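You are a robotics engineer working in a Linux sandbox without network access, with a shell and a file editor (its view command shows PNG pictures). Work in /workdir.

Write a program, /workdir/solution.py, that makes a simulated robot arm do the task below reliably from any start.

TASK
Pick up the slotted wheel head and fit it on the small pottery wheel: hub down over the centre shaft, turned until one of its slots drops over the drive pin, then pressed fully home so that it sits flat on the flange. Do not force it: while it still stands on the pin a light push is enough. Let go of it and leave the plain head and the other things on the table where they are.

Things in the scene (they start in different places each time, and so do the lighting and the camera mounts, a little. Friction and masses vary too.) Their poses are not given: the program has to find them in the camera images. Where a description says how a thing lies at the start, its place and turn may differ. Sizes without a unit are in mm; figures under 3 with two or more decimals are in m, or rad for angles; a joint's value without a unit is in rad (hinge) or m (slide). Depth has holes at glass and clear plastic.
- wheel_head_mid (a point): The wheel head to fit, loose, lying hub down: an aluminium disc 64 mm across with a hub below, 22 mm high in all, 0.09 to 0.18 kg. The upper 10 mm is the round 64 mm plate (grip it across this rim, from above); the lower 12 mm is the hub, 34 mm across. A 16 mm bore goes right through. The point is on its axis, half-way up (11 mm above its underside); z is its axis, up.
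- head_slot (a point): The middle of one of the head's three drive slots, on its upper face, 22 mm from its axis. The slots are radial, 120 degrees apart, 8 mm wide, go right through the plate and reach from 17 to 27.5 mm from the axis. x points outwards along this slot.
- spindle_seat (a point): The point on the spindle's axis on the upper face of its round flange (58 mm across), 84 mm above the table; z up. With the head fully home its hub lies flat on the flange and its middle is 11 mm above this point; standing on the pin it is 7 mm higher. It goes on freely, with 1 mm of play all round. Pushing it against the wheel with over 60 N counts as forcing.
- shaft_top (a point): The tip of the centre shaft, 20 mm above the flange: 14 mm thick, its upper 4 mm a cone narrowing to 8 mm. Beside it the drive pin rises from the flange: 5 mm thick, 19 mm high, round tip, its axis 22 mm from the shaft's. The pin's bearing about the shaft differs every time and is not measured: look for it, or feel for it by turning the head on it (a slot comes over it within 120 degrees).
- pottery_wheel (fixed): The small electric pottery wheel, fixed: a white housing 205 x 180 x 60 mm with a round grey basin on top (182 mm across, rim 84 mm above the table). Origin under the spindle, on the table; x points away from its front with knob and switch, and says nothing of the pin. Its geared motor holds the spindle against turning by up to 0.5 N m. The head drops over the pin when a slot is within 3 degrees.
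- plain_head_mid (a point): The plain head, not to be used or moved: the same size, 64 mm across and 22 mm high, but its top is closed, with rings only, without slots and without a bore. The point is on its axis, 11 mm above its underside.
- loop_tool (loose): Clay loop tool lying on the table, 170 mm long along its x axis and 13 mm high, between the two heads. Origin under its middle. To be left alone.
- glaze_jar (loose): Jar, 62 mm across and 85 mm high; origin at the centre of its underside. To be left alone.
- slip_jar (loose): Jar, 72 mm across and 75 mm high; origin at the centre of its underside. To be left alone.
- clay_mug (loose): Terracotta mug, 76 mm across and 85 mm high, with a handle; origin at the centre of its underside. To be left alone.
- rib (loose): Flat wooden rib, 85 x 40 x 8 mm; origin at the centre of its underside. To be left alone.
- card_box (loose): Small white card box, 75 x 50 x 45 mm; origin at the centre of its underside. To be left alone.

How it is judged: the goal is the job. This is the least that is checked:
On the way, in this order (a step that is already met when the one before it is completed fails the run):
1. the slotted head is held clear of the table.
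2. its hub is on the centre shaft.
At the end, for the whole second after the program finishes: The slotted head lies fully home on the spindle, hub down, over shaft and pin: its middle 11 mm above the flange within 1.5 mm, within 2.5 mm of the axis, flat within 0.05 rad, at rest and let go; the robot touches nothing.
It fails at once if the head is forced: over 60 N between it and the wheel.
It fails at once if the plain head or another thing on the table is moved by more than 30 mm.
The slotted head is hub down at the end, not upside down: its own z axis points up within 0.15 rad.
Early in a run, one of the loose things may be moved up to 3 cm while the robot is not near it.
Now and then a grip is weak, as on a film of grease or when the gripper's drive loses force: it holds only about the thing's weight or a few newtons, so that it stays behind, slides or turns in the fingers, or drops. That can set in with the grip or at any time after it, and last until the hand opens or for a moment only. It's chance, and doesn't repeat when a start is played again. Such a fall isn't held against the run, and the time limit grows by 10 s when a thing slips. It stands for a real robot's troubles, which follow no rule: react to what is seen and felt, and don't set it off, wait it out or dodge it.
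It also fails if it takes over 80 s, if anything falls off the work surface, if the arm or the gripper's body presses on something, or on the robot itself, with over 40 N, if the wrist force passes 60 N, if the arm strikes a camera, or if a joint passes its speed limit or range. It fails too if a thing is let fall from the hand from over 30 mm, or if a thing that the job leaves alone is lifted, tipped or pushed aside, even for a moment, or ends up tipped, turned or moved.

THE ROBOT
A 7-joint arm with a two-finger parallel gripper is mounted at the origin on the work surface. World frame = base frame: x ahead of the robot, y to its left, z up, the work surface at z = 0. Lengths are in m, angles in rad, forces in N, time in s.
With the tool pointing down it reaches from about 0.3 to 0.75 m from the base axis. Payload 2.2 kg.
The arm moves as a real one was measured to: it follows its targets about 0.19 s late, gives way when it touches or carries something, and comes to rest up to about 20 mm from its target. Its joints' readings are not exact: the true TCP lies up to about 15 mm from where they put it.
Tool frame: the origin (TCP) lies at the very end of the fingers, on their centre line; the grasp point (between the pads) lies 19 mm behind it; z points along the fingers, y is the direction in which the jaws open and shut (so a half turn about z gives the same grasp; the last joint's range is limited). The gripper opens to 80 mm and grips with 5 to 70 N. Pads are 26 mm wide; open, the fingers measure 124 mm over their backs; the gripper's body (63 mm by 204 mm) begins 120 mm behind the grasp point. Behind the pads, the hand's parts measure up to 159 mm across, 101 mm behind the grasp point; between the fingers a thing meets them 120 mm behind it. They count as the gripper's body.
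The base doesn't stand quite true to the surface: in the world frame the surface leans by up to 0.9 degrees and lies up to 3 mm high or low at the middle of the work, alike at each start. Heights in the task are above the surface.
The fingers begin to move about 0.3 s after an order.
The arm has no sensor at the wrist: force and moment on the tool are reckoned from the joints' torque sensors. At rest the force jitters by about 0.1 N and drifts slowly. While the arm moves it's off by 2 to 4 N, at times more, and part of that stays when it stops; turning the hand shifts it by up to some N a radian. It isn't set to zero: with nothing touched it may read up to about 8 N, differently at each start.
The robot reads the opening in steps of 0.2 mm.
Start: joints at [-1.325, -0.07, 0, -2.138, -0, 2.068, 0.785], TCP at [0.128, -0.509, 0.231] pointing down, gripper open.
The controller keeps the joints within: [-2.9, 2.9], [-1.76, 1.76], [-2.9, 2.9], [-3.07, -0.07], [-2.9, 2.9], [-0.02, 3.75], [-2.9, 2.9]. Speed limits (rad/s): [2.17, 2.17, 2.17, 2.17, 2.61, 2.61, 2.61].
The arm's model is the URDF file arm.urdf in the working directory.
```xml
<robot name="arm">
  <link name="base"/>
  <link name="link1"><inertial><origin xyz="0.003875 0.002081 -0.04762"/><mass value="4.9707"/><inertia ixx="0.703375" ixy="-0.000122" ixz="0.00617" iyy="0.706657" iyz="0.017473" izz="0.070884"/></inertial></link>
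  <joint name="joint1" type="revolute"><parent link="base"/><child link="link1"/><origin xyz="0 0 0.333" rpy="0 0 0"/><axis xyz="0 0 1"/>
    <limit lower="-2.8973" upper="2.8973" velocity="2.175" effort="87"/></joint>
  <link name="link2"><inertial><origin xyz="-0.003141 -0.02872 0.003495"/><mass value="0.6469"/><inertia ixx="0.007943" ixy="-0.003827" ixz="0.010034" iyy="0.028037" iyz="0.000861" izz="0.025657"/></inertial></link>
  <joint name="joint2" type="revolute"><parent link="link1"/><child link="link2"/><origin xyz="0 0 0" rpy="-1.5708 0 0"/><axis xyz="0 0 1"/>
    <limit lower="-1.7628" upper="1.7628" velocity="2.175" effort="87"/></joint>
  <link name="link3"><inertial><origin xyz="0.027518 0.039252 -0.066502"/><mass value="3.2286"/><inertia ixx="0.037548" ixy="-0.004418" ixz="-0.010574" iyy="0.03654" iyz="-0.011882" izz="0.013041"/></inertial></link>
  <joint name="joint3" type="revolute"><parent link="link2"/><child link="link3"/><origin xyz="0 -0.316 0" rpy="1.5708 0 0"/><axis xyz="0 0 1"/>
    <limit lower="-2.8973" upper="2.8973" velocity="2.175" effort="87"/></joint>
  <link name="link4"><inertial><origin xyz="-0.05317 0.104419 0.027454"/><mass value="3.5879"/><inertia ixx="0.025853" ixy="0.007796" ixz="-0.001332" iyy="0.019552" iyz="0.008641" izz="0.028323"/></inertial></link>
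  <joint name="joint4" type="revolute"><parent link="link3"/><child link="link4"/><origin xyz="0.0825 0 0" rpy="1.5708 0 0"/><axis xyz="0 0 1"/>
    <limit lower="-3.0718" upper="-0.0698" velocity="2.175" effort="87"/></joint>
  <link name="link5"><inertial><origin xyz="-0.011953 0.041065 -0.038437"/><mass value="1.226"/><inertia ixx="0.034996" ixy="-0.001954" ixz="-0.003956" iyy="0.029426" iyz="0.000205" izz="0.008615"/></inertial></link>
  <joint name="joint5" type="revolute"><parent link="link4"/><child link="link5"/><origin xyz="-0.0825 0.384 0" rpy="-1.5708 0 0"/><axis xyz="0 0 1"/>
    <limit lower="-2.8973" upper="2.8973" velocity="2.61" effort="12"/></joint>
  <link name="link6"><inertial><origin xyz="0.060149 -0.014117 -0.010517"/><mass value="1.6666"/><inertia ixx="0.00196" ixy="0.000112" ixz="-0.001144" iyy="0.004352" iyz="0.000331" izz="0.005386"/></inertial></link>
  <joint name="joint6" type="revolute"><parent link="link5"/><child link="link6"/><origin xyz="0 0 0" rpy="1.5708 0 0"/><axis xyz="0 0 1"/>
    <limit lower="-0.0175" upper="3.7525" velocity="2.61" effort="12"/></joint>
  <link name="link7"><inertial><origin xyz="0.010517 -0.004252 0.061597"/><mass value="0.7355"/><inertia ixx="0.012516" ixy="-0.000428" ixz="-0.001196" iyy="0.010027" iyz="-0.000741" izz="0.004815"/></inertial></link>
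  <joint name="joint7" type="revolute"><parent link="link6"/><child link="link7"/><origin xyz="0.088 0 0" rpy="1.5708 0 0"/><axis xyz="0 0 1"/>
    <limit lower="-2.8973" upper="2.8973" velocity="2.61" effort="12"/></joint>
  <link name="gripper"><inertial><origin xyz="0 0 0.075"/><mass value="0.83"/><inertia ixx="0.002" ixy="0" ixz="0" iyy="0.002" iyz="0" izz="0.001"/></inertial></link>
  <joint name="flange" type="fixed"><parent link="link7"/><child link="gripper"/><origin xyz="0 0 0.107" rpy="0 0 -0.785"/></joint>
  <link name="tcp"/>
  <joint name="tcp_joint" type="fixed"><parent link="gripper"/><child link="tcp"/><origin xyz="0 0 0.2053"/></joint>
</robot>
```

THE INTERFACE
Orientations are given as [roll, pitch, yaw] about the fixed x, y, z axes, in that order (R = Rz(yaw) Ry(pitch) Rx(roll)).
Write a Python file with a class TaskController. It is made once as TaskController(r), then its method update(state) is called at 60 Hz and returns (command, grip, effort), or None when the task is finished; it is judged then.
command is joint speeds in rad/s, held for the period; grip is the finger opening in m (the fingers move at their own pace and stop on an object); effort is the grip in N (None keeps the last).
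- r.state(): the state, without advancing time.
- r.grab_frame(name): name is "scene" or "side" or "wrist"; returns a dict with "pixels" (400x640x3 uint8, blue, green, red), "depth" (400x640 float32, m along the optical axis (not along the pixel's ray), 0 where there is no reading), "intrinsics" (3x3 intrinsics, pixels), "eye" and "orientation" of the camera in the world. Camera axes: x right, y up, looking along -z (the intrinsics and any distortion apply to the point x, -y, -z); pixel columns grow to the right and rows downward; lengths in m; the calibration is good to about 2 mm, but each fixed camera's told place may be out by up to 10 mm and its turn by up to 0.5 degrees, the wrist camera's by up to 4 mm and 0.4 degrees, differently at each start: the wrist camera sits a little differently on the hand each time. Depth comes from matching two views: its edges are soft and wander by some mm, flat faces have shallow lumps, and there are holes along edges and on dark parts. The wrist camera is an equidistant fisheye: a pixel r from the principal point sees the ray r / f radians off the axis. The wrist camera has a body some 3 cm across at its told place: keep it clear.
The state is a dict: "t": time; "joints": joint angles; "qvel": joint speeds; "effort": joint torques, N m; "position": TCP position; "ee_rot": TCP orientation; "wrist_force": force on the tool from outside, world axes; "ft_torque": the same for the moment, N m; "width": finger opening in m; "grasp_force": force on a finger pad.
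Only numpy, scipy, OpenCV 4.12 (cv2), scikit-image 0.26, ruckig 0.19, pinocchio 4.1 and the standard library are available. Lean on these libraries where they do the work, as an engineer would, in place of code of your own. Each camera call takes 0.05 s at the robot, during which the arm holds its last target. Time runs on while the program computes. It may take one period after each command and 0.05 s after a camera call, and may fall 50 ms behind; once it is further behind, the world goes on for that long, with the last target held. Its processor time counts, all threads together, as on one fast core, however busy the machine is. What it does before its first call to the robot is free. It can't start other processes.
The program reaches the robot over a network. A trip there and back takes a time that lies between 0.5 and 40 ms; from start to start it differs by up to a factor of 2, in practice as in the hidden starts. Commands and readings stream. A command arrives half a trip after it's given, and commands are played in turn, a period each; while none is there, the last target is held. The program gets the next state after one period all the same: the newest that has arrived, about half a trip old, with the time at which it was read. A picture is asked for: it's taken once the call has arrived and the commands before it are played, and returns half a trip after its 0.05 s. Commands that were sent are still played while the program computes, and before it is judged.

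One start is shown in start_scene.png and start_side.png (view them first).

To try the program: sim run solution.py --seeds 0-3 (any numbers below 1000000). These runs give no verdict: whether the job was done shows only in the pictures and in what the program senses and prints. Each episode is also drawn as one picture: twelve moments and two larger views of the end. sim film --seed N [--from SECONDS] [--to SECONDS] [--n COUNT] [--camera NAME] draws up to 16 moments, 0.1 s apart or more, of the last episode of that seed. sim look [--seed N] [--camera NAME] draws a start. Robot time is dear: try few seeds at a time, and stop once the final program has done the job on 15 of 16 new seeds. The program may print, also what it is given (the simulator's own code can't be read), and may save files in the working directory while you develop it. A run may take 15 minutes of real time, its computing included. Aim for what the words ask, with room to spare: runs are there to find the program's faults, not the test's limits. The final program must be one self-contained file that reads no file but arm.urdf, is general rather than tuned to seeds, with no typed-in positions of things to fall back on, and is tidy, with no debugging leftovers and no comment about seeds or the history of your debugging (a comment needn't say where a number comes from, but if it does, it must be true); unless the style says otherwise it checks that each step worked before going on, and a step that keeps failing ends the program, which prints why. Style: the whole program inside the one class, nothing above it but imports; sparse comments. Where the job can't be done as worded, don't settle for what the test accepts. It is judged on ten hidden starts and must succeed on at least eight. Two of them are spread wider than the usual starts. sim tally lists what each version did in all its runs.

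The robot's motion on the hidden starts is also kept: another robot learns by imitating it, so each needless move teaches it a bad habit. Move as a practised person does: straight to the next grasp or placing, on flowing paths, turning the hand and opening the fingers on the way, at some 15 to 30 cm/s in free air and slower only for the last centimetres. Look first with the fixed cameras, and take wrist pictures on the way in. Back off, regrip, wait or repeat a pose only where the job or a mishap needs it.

View /workdir/start_scene.png

View /workdir/start_side.png

```bash
cd /workdir; ls -la; sim --help; sim run --help; sim film --help; sim look --help; nproc; python -V
```

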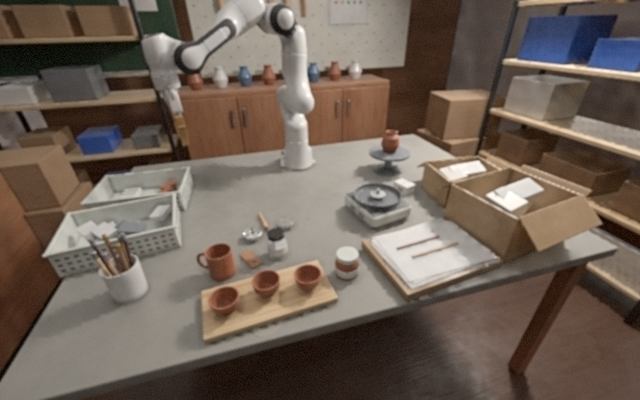

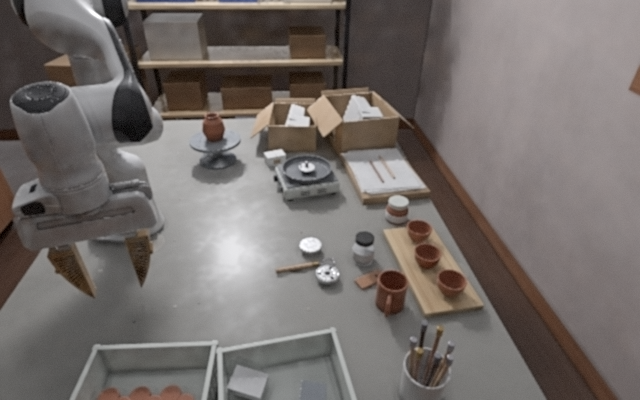

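```text
total 692
drwxr-xr-x  3 agent agent   4096 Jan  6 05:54 .
drwxr-xr-x 23 root  root    4096 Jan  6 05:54 ..
-rw-r--r--  1 agent agent   3568 Jan  1  1970 arm.urdf
drwxr-xr-x  2 agent agent   4096 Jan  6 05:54 pics
-rw-r--r--  1 agent agent 358958 Jan  1  1970 start_scene.png
-rw-r--r--  1 agent agent 328997 Jan  1  1970 start_side.png
usage: sim [-h] {run,look,film,tally} ...

positional arguments:
  {run,look,film,tally}

options:
  -h, --help            show this help message and exit
usage: sim run [-h] [--seeds SEEDS] [--film] program

positional arguments:
  program

options:
  -h, --help     show this help message and exit
  --seeds SEEDS
  --film
usage: sim film [-h] [--seed SEED] [--from START] [--to STOP] [--n N]
                [--camera CAMERA]

options:
  -h, --help       show this help message and exit
  --seed SEED
  --from START
  --to STOP
  --n N
  --camera CAMERA
usage: sim look [-h] [--seed SEED] [--camera CAMERA]

options:
  -h, --help       show this help message and exit
  --seed SEED
  --camera CAMERA
4
Python 3.13.15
```

```bash
cd /workdir; ls pics; mkdir -p dev data; cat > dev/snap.py <<'E'
import numpy as np, pickle, time, os
class TaskController:
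    def __init__(s, r):
        s.r=r
    def update(s, st):
        print(st)
        d={n:s.r.grab_frame(n) for n in ("scene","side","wrist")}
        d['state']=s.r.state()
        for n in ("scene","side","wrist"):
            print(n,{k:v for k,v in d[n].items() if k not in('pixels','depth')})
        pickle.dump(d,open('data/snap_%d.pkl'%(time.time()*1000),'wb'))
        return None
E
time sim run dev/snap.py --seeds 0-1; ls data pics; python -c "import matplotlib; print('mpl')"; python -c "import cv2, pinocchio, ruckig; print('ok')"
```

```text
seed 0: ran (1.47 s)
  peaks (forces smoothed over 0.04 s; joint_speed as a share of its limit): {'wrist_N': 0.08, 'joint_speed': 0.0}
  printed:
    {'t': 0.0, 'joints': array([-1.32499984e+00, -6.48036561e-02,  7.12092421e-06, -2.13842019e+00,
           -1.11265258e-07,  2.06766131e+00,  7.85007190e-01]), 'qvel': array([-0.00114623, -0.00083302, -0.00111893, -0.00010585,  0.00058688,
            0.000967  , -0.00010985]), 'effort': array([ -1.13306942, -29.4873227 ,  -1.19389266,  24.20467024,
             0.29810866,   2.8455026 ,   0.09280313]), 'position': array([ 0.12756379, -0.50847241,  0.22810042]), 'ee_rot': array([ 3.14159205,  0.00595523, -1.32499987]), 'wrist_force': array([ 1.51734258,  1.01799469, -1.58404462]), 'ft_torque': array([ 0.16581793, -0.18297055,  0.04104555]), 'grasp_force': 0.0, 'width': 0.08052000000000001}
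    scene {'intrinsics': array([[298.10004614,   0.        , 321.17466795],
           [  0.        , 298.10004614, 204.67733282],
           [  0.        ,   0.        ,   1.        ]]), 'eye': array([ 1.41142302, -0.28810498,  0.67583003]), 'orientation': array([ 0.97933514, -0.0156515 ,  1.26873541])}
    side {'intrinsics': array([[404.97119338,   0.        , 320.97080061],
           [  0.        , 404.97119338, 202.9033307 ],
           [  0.        ,   0.        ,   1.        ]]), 'eye': array([ 0.46607911, -1.1113854 ,  0.79834673]), 'orientation': array([ 0.98998529, -0.00822539, -0.10617622])}
    wrist {'intrinsics': array([[309.70691629,   0.        , 323.3815007 ],
           [  0.        , 309.70691629, 198.51545161],
           [  0.        ,   0.        ,   1.        ]]), 'eye': array([ 0.13034358, -0.57952827,  0.41353244]), 'orientation': array([-2.38796426e-01,  9.55961663e-04, -2.89535270e+00])}
seed 1: ran (1.48 s)
  peaks (forces smoothed over 0.04 s; joint_speed as a share of its limit): {'wrist_N': 0.08, 'joint_speed': 0.0}
  printed:
    {'t': 0.0, 'joints': array([-1.32499538e+00, -6.47995663e-02,  8.97432526e-07, -2.13842463e+00,
            1.14936429e-06,  2.06767311e+00,  7.84998369e-01]), 'qvel': array([-0.00100449, -0.00047304,  0.00073043,  0.00073271,  0.00070855,
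            0.00023122,  0.00016786]), 'effort': array([ 3.24630939e-01, -2.90182748e+01,  2.64911347e-01,  2.29270185e+01,
            6.13518489e-01,  2.30529759e+00,  2.50849673e-02]), 'position': array([ 0.12756356, -0.50847389,  0.22809724]), 'ee_rot': array([-3.14159169,  0.00595195, -1.3249934 ]), 'wrist_force': array([-0.37286695, -2.32397289, -0.44498581]), 'ft_torque': array([-0.02657121,  0.00372952, -0.02129309]), 'grasp_force': 0.0, 'width': 0.08052000000000001}
    scene {'intrinsics': array([[298.10004614,   0.        , 321.17466795],
           [  0.        , 298.10004614, 204.67733282],
           [  0.        ,   0.        ,   1.        ]]), 'eye': array([ 1.41653414, -0.31028955,  0.63503114]), 'orientation': array([ 1.00803825, -0.01740322,  1.24188885])}
    side {'intrinsics': array([[404.97119338,   0.        , 320.97080061],
           [  0.        , 404.97119338, 202.9033307 ],
           [  0.        ,   0.        ,   1.        ]]), 'eye': array([ 0.46532868, -1.09725828,  0.81442868]), 'orientation': array([ 0.97512243,  0.02087517, -0.12746751])}
    wrist {'intrinsics': array([[309.70691629,   0.        , 323.3815007 ],
           [  0.        , 309.70691629, 198.51545161],
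           [  0.        ,   0.        ,   1.        ]]), 'eye': array([ 0.13034141, -0.57952858,  0.41353262]), 'orientation': array([-2.38796333e-01,  9.55965966e-04, -2.89535287e+00])}
2 run
data:
snap_1799214887391.pkl
snap_1799214887482.pkl

pics:
ok

real	0m8.200s
user	0m0.048s
sys	0m0.005s
Traceback (most recent call last):
  File "<string>", line 1, in <module>
    import matplotlib; print('mpl')
    ^^^^^^^^^^^^^^^^^
ModuleNotFoundError: No module named 'matplotlib'
```

```bash
cd /workdir; sim tally; for s in 2 3 4 5 6 7; do sim look --seed $s --camera side; done; sim look --seed 2 --camera wrist;  ls pics; cat > dev/lib.py <<'E'
import numpy as np, pickle, cv2, glob
from scipy.spatial.transform import Rotation as Ro
def cloud(f, fish=False):
    K=f['intrinsics']; h,w=f['depth'].shape
    u,v=np.meshgrid(np.arange(w),np.arange(h))
    x=(u-K[0,2])/K[0,0]; y=(v-K[1,2])/K[1,1]
    if fish:
        r=np.hypot(x,y)+1e-9; s=np.tan(np.minimum(r,1.5))/r; x=x*s;y=y*s
    d=f['depth']
    P=np.stack([x*d,-y*d,-d],-1)
    R=Ro.from_euler('xyz',f['orientation']).as_matrix()
    return P@R.T+f['eye']
def top(P,col,ok,x0=.2,x1=.95,y0=-.5,y1=.5,res=.002):
    H=int((x1-x0)/res);W=int((y1-y0)/res)
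    img=np.zeros((H,W,3),np.uint8); z=np.full((H,W),-1.)
    p=P[ok];c=col[ok]
    o=np.argsort(p[:,2]);p=p[o];c=c[o]
    i=((p[:,0]-x0)/res).astype(int);j=((p[:,1]-y0)/res).astype(int)
    m=(i>=0)&(i<H)&(j>=0)&(j<W)&(p[:,2]<.2)
    img[i[m],j[m]]=c[m]; z[i[m],j[m]]=p[m,2]
    return img,z
def hmap(z,lo=-.01,hi=.1):
    a=cv2.applyColorMap(np.clip((z-lo)/(hi-lo)*255,0,255).astype(np.uint8),cv2.COLORMAP_TURBO); a[z<-.5]=0
    return a
E
cat > dev/v1.py <<'E'
from lib import *
d=pickle.load(open(sorted(glob.glob('data/snap*'))[0],'rb'))
rows=[]
for n in('scene','side'):
    f=d[n];P=cloud(f);z=P[...,2].copy();z[f['depth']==0]=-1
    im,zz=top(P,f['pixels'],f['depth']>0,res=.004)
    rows.append(np.hstack([hmap(z),cv2.resize(hmap(zz),(533,400),interpolation=0),cv2.resize(im,(533,400),interpolation=0)]))
cv2.imwrite('pics/a.png',np.vstack(rows))
cv2.imwrite('pics/b.png',np.hstack([d['wrist']['pixels'],hmap(np.where(d['wrist']['depth']>0,d['wrist']['depth'],-1),0,.6)]))
E
python dev/v1.py
```

View /workdir/pics/a.png

View /workdir/pics/b.png

```text
version 1, dev/snap.py: 2 runs, on seeds 0-1; peak wrist force 0 N, highest fall 0 mm, largest shift of a thing to be left alone 0 mm
The program as it stands hasn't run.
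picture: /workdir/pics/look_1.png
picture: /workdir/pics/look_2.png
picture: /workdir/pics/look_3.png
picture: /workdir/pics/look_4.png
picture: /workdir/pics/look_5.png
picture: /workdir/pics/look_6.png
picture: /workdir/pics/look_7.png
look_1.png
look_2.png
look_3.png
look_4.png
look_5.png
look_6.png
look_7.png
```

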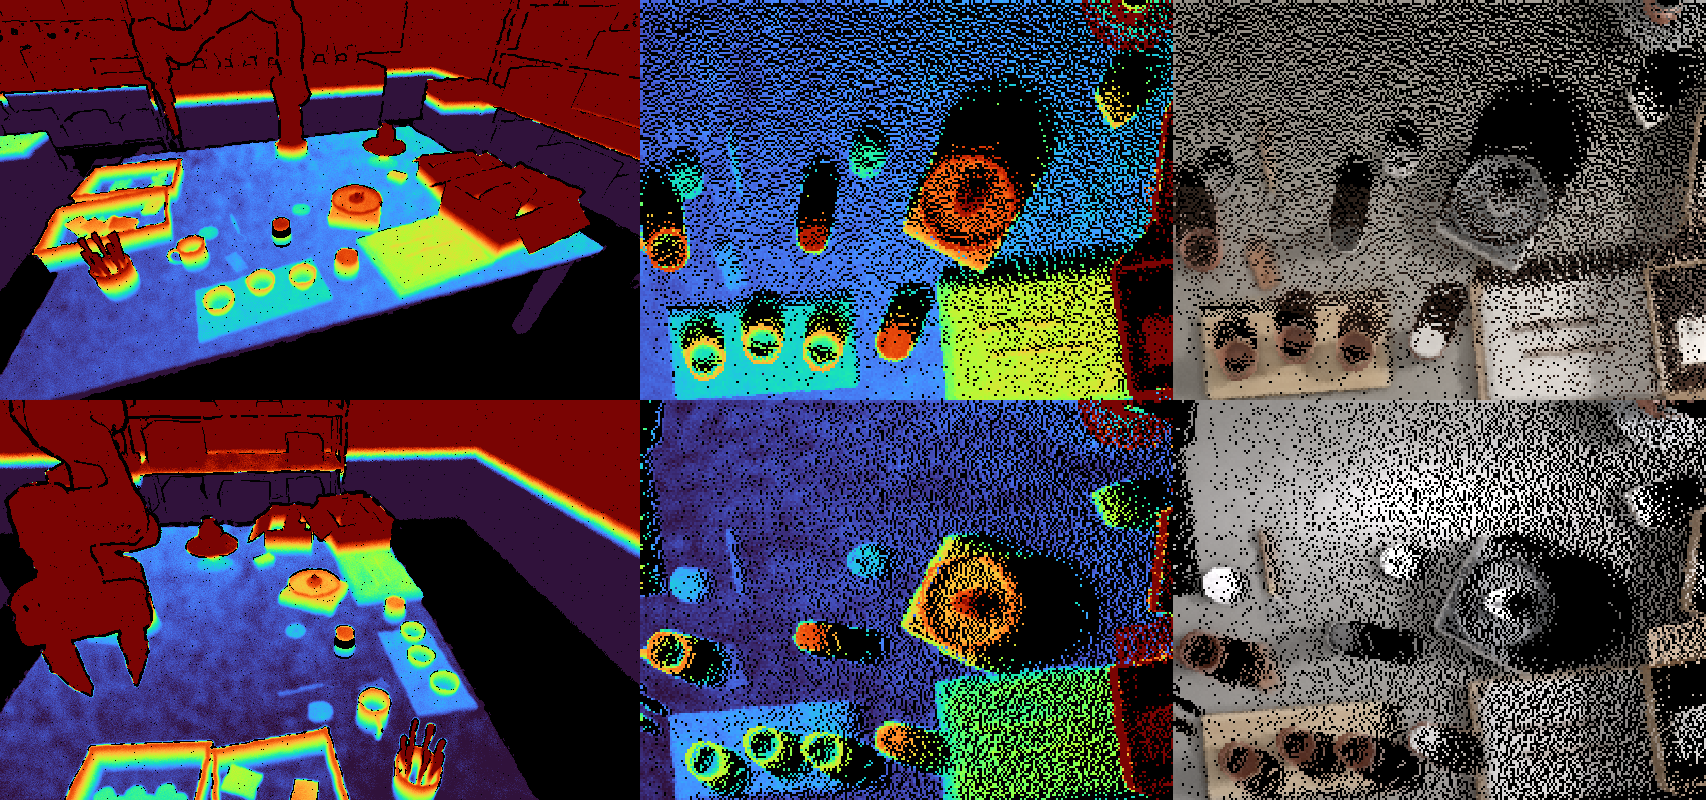

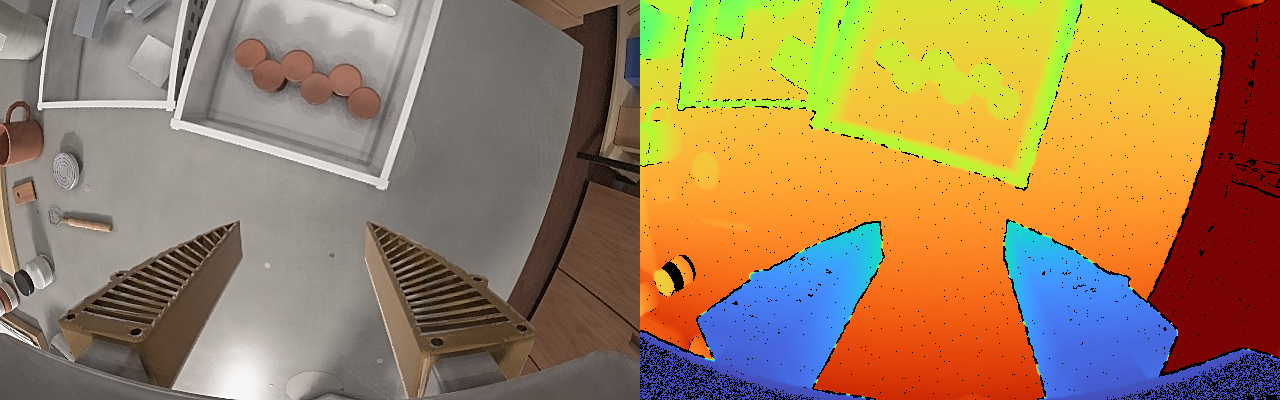

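```bash
cd /workdir; python -c "
import cv2,numpy as np
a=[cv2.imread(f'pics/look_{i}.png') for i in range(1,7)];print(a[0].shape)
cv2.imwrite('pics/a.png',np.vstack([np.hstack(a[:3]),np.hstack(a[3:])]))"
```

View /workdir/pics/a.png

```text
(400, 640, 3)
```

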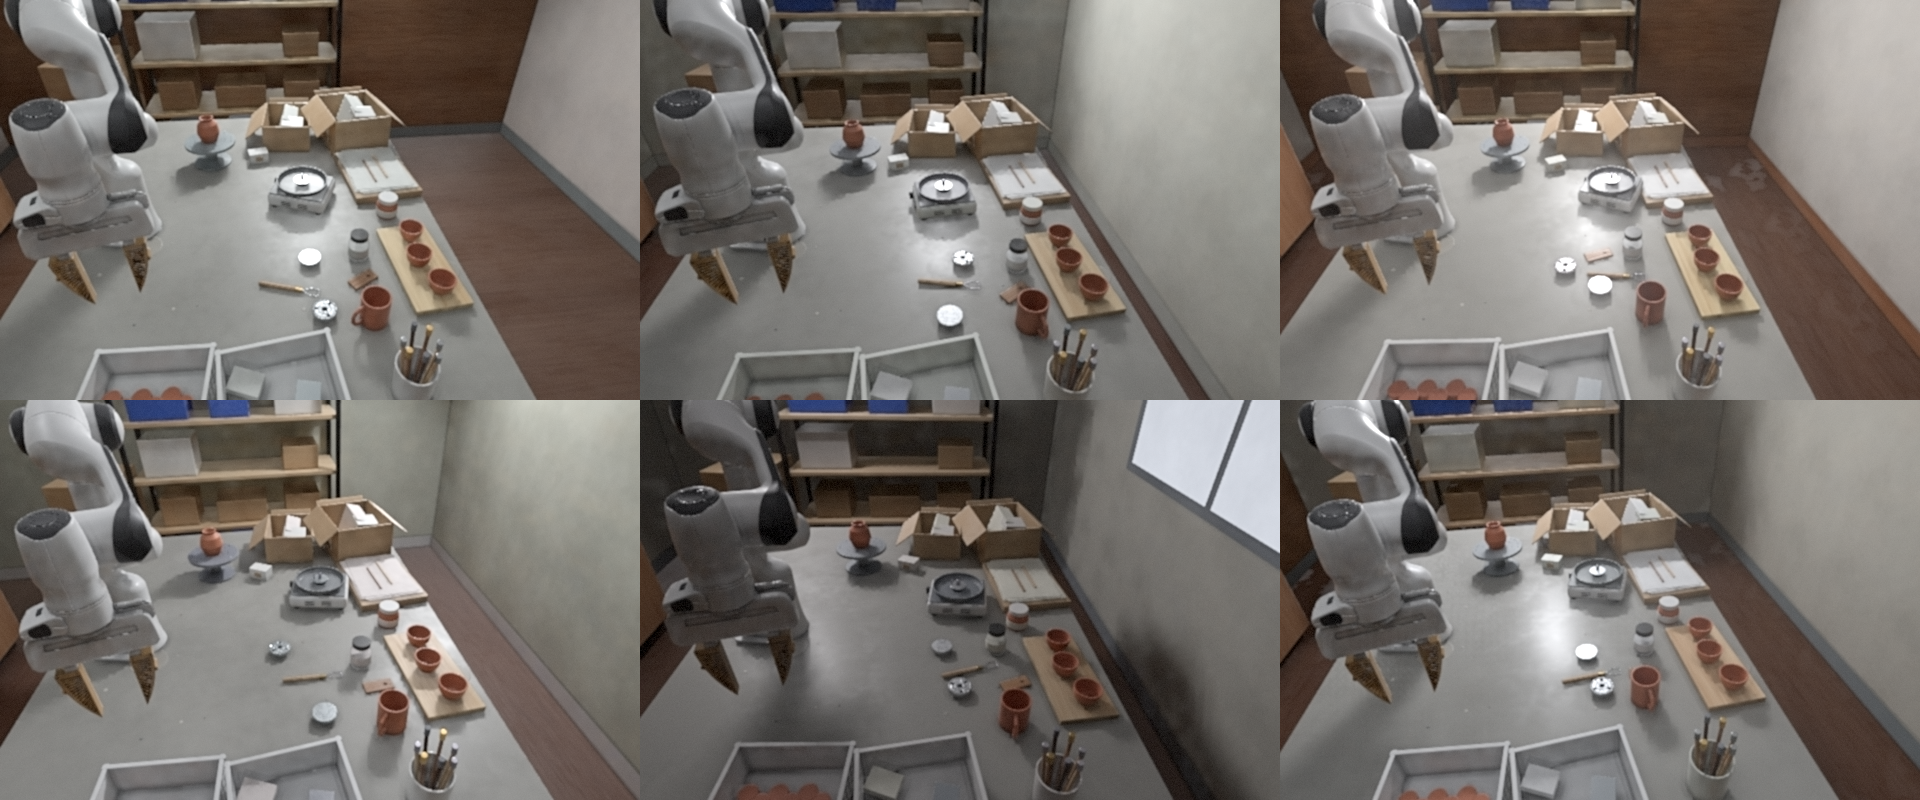

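```bash
cd /workdir; sed -i '/print/d; /for n in ("scene","side","wrist"):$/d' dev/snap.py; cat dev/snap.py; sim run dev/snap.py --seeds 2-9 | grep ran
cat > dev/fx.py <<'E'
from lib import *
import time
RES=.004; X0,Y0,NX,NY=.15,-.6,175,300
def level(P,ok):
    m=ok&(abs(P[...,2])<.04)&(P[...,0]>.2)&(P[...,0]<.8)&(abs(P[...,1])<.45)
    p=P[m][::5]; A=np.c_[p[:,:2],np.ones(len(p))]
    c=np.array([0,0,np.median(p[:,2])])
    for tol in(.015,.008,.005,.003):
        k=abs(A@c-p[:,2])<tol; c=np.linalg.lstsq(A[k],p[k,2],rcond=None)[0]
    return c
def grid(p,w=None):
    i=((p[:,0]-X0)/RES).astype(int);j=((p[:,1]-Y0)/RES).astype(int)
    m=(i>=0)&(i<NX)&(j>=0)&(j<NY)
    return np.bincount(i[m]*NY+j[m],None if w is None else w[m],NX*NY).reshape(NX,NY).astype(np.float32)
def ring(a,b):
    n=int(b/RES)+1; r=np.hypot(*np.mgrid[-n:n+1,-n:n+1])*RES
    return ((r>=a)&(r<=b)).astype(np.float32)
def share(p,good,a,b,prior=5):
    k=ring(a,b)
    return cv2.filter2D(grid(p[good]),-1,k)/(cv2.filter2D(grid(p),-1,k)+prior)
def peaks(s,n,r):
    s=s.copy();o=[]
    for _ in range(n):
        i,j=np.unravel_index(s.argmax(),s.shape);o.append((X0+(i+.5)*RES,Y0+(j+.5)*RES,s[i,j]));cv2.circle(s,(int(j),int(i)),int(r/RES),0,-1)
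    return np.array(o)
tiles=[]
for fn in sorted(glob.glob('data/snap*')):
    d=pickle.load(open(fn,'rb'));print(fn);row=[]
    for n in('scene','side'):
        f=d[n];P=cloud(f);ok=f['depth']>0;c=level(P,ok)
        P[...,2]-=P[...,:2]@c[:2]+c[2]
        m=ok&(P[...,2]<.13)&(P[...,2]>-.02);p=P[m];z=p[:,2]
        sh=share(p,abs(z-.021)<.006,0,.028)*share(p,z<.012,.038,.05)
        sw=share(p,abs(z-.08)<.014,0,.09,100)*share(p,z<.068,.1,.125,50)
        H=peaks(sh,3,.05);W=peaks(sw,2,.15)
        print(n,c.round(4),H.round(3).tolist(),W.round(3).tolist())
        R=Ro.from_euler('xyz',f['orientation']).as_matrix();K=f['intrinsics']
        for h in sorted(H[:2].tolist(),key=lambda h:h[1])+[W[0]]:
            q=(np.array([h[0],h[1],(.022 if h is not W[0] and len(row)%3<2 else .084)+c@[h[0],h[1],1]])-f['eye'])@R
            u=K[0,2]+K[0,0]*q[0]/-q[2];v=K[1,2]-K[0,0]*q[1]/-q[2]
            row.append(cv2.resize(cv2.getRectSubPix(f['pixels'],(40,30),(u,v)),(200,150),interpolation=cv2.INTER_CUBIC))
    tiles.append(np.hstack(row))
cv2.imwrite('pics/a.png',np.vstack(tiles))
E
python dev/fx.py
```

View /workdir/pics/a.png

```text
import numpy as np, pickle, time, os
class TaskController:
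    def __init__(s, r):
        s.r=r
    def update(s, st):
        d={n:s.r.grab_frame(n) for n in ("scene","side","wrist")}
        d['state']=s.r.state()
        pickle.dump(d,open('data/snap_%d.pkl'%(time.time()*1000),'wb'))
        return None
seed 2: ran (1.47 s)
seed 3: ran (1.47 s)
seed 4: ran (1.48 s)
seed 5: ran (1.47 s)
seed 6: ran (1.47 s)
seed 7: ran (1.48 s)
seed 8: ran (1.49 s)
seed 9: ran (1.47 s)
data/snap_1799214887391.pkl
scene [-0.0013  0.0142  0.0097] [[0.492, -0.074, 0.837], [0.532, -0.41, 0.803], [0.796, -0.418, 0.546]] [[0.572, 0.118, 0.652], [0.44, 0.186, 0.327]]
side [-0.0018  0.0124 -0.0006] [[0.544, -0.406, 0.954], [0.5, -0.07, 0.871], [0.66, -0.082, 0.508]] [[0.58, 0.122, 0.52], [0.592, 0.27, 0.366]]
data/snap_1799214887482.pkl
scene [ 0.0056  0.0099 -0.0089] [[0.452, -0.166, 0.862], [0.4, -0.282, 0.814], [0.808, -0.422, 0.565]] [[0.564, 0.198, 0.607], [0.432, 0.266, 0.296]]
side [ 0.0024  0.0064 -0.0096] [[0.456, -0.158, 0.923], [0.404, -0.278, 0.89], [0.704, -0.09, 0.472]] [[0.572, 0.202, 0.509], [0.32, -0.574, 0.271]]
data/snap_1799215020664.pkl
scene [-0.      0.0025  0.0041] [[0.536, -0.398, 0.881], [0.432, -0.122, 0.807], [0.816, -0.422, 0.486]] [[0.596, 0.178, 0.537], [0.464, 0.246, 0.284]]
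side [0.0076 0.0129 0.0013] [[0.532, -0.382, 0.954], [0.428, -0.106, 0.901], [0.692, -0.114, 0.482]] [[0.596, 0.19, 0.499], [0.312, -0.578, 0.268]]
data/snap_1799215020793.pkl
scene [ 0.004   0.0144 -0.0068] [[0.536, -0.198, 0.802], [0.544, -0.402, 0.778], [0.796, -0.414, 0.52]] [[0.536, 0.13, 0.596], [0.404, 0.198, 0.307]]
side [ 0.0103  0.0111 -0.0063] [[0.572, -0.398, 0.923], [0.552, -0.198, 0.921], [0.832, -0.406, 0.439]] [[0.556, 0.134, 0.591], [0.564, 0.282, 0.296]]
data/snap_1799215020839.pkl
scene [-0.0021  0.007   0.0094] [[0.432, -0.238, 0.844], [0.528, -0.322, 0.84], [0.772, -0.13, 0.552]] [[0.6, 0.142, 0.601], [0.472, 0.218, 0.336]]
side [-0.0001  0.011  -0.0029] [[0.436, -0.23, 0.871], [0.536, -0.318, 0.834], [0.812, -0.414, 0.472]] [[0.608, 0.154, 0.552], [0.332, -0.594, 0.277]]
data/snap_1799215020872.pkl
scene [ 0.0073  0.0047 -0.0115] [[0.556, -0.198, 0.872], [0.496, -0.406, 0.85], [0.804, -0.422, 0.525]] [[0.52, 0.114, 0.556], [0.388, 0.182, 0.278]]
side [ 0.0063 -0.0001 -0.0151] [[0.508, -0.402, 0.942], [0.564, -0.19, 0.935], [0.82, -0.406, 0.45]] [[0.532, 0.122, 0.529], [0.54, 0.27, 0.297]]
data/snap_1799215026034.pkl
scene [ 0.0088  0.0115 -0.0046] [[0.548, -0.314, 0.868], [0.5, -0.138, 0.817], [0.82, -0.418, 0.611]] [[0.572, 0.126, 0.47], [0.44, 0.194, 0.32]]
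side [ 0.0116  0.0077 -0.0059] [[0.552, -0.298, 0.911], [0.512, -0.122, 0.903], [0.616, 0.346, 0.496]] [[0.58, 0.142, 0.588], [0.576, 0.29, 0.267]]
data/snap_1799215026646.pkl
scene [0.0001 0.01   0.0045] [[0.492, -0.174, 0.842], [0.52, -0.322, 0.778], [0.796, -0.41, 0.543]] [[0.58, 0.198, 0.485], [0.452, 0.274, 0.329]]
side [ 0.0044  0.0093 -0.0022] [[0.528, -0.322, 0.936], [0.496, -0.174, 0.839], [0.7, -0.082, 0.488]] [[0.576, 0.202, 0.568], [0.848, -0.01, 0.266]]
data/snap_1799215028162.pkl
scene [ 0.0108  0.0028 -0.015 ] [[0.452, -0.186, 0.827], [0.512, -0.398, 0.795], [0.816, -0.418, 0.581]] [[0.556, 0.202, 0.479], [0.252, -0.598, 0.284]]
side [ 0.0015  0.0053 -0.0028] [[0.508, -0.398, 0.965], [0.448, -0.19, 0.907], [0.82, -0.426, 0.472]] [[0.548, 0.198, 0.599], [0.32, -0.578, 0.274]]
data/snap_1799215028200.pkl
scene [ 0.0085  0.0144 -0.0052] [[0.38, -0.27, 0.793], [0.484, -0.154, 0.753], [0.8, -0.418, 0.531]] [[0.596, 0.126, 0.542], [0.46, 0.186, 0.324]]
side [ 0.0015  0.0146 -0.0037] [[0.384, -0.262, 0.925], [0.48, -0.146, 0.883], [0.6, 0.326, 0.437]] [[0.6, 0.134, 0.652], [0.32, -0.59, 0.256]]
```

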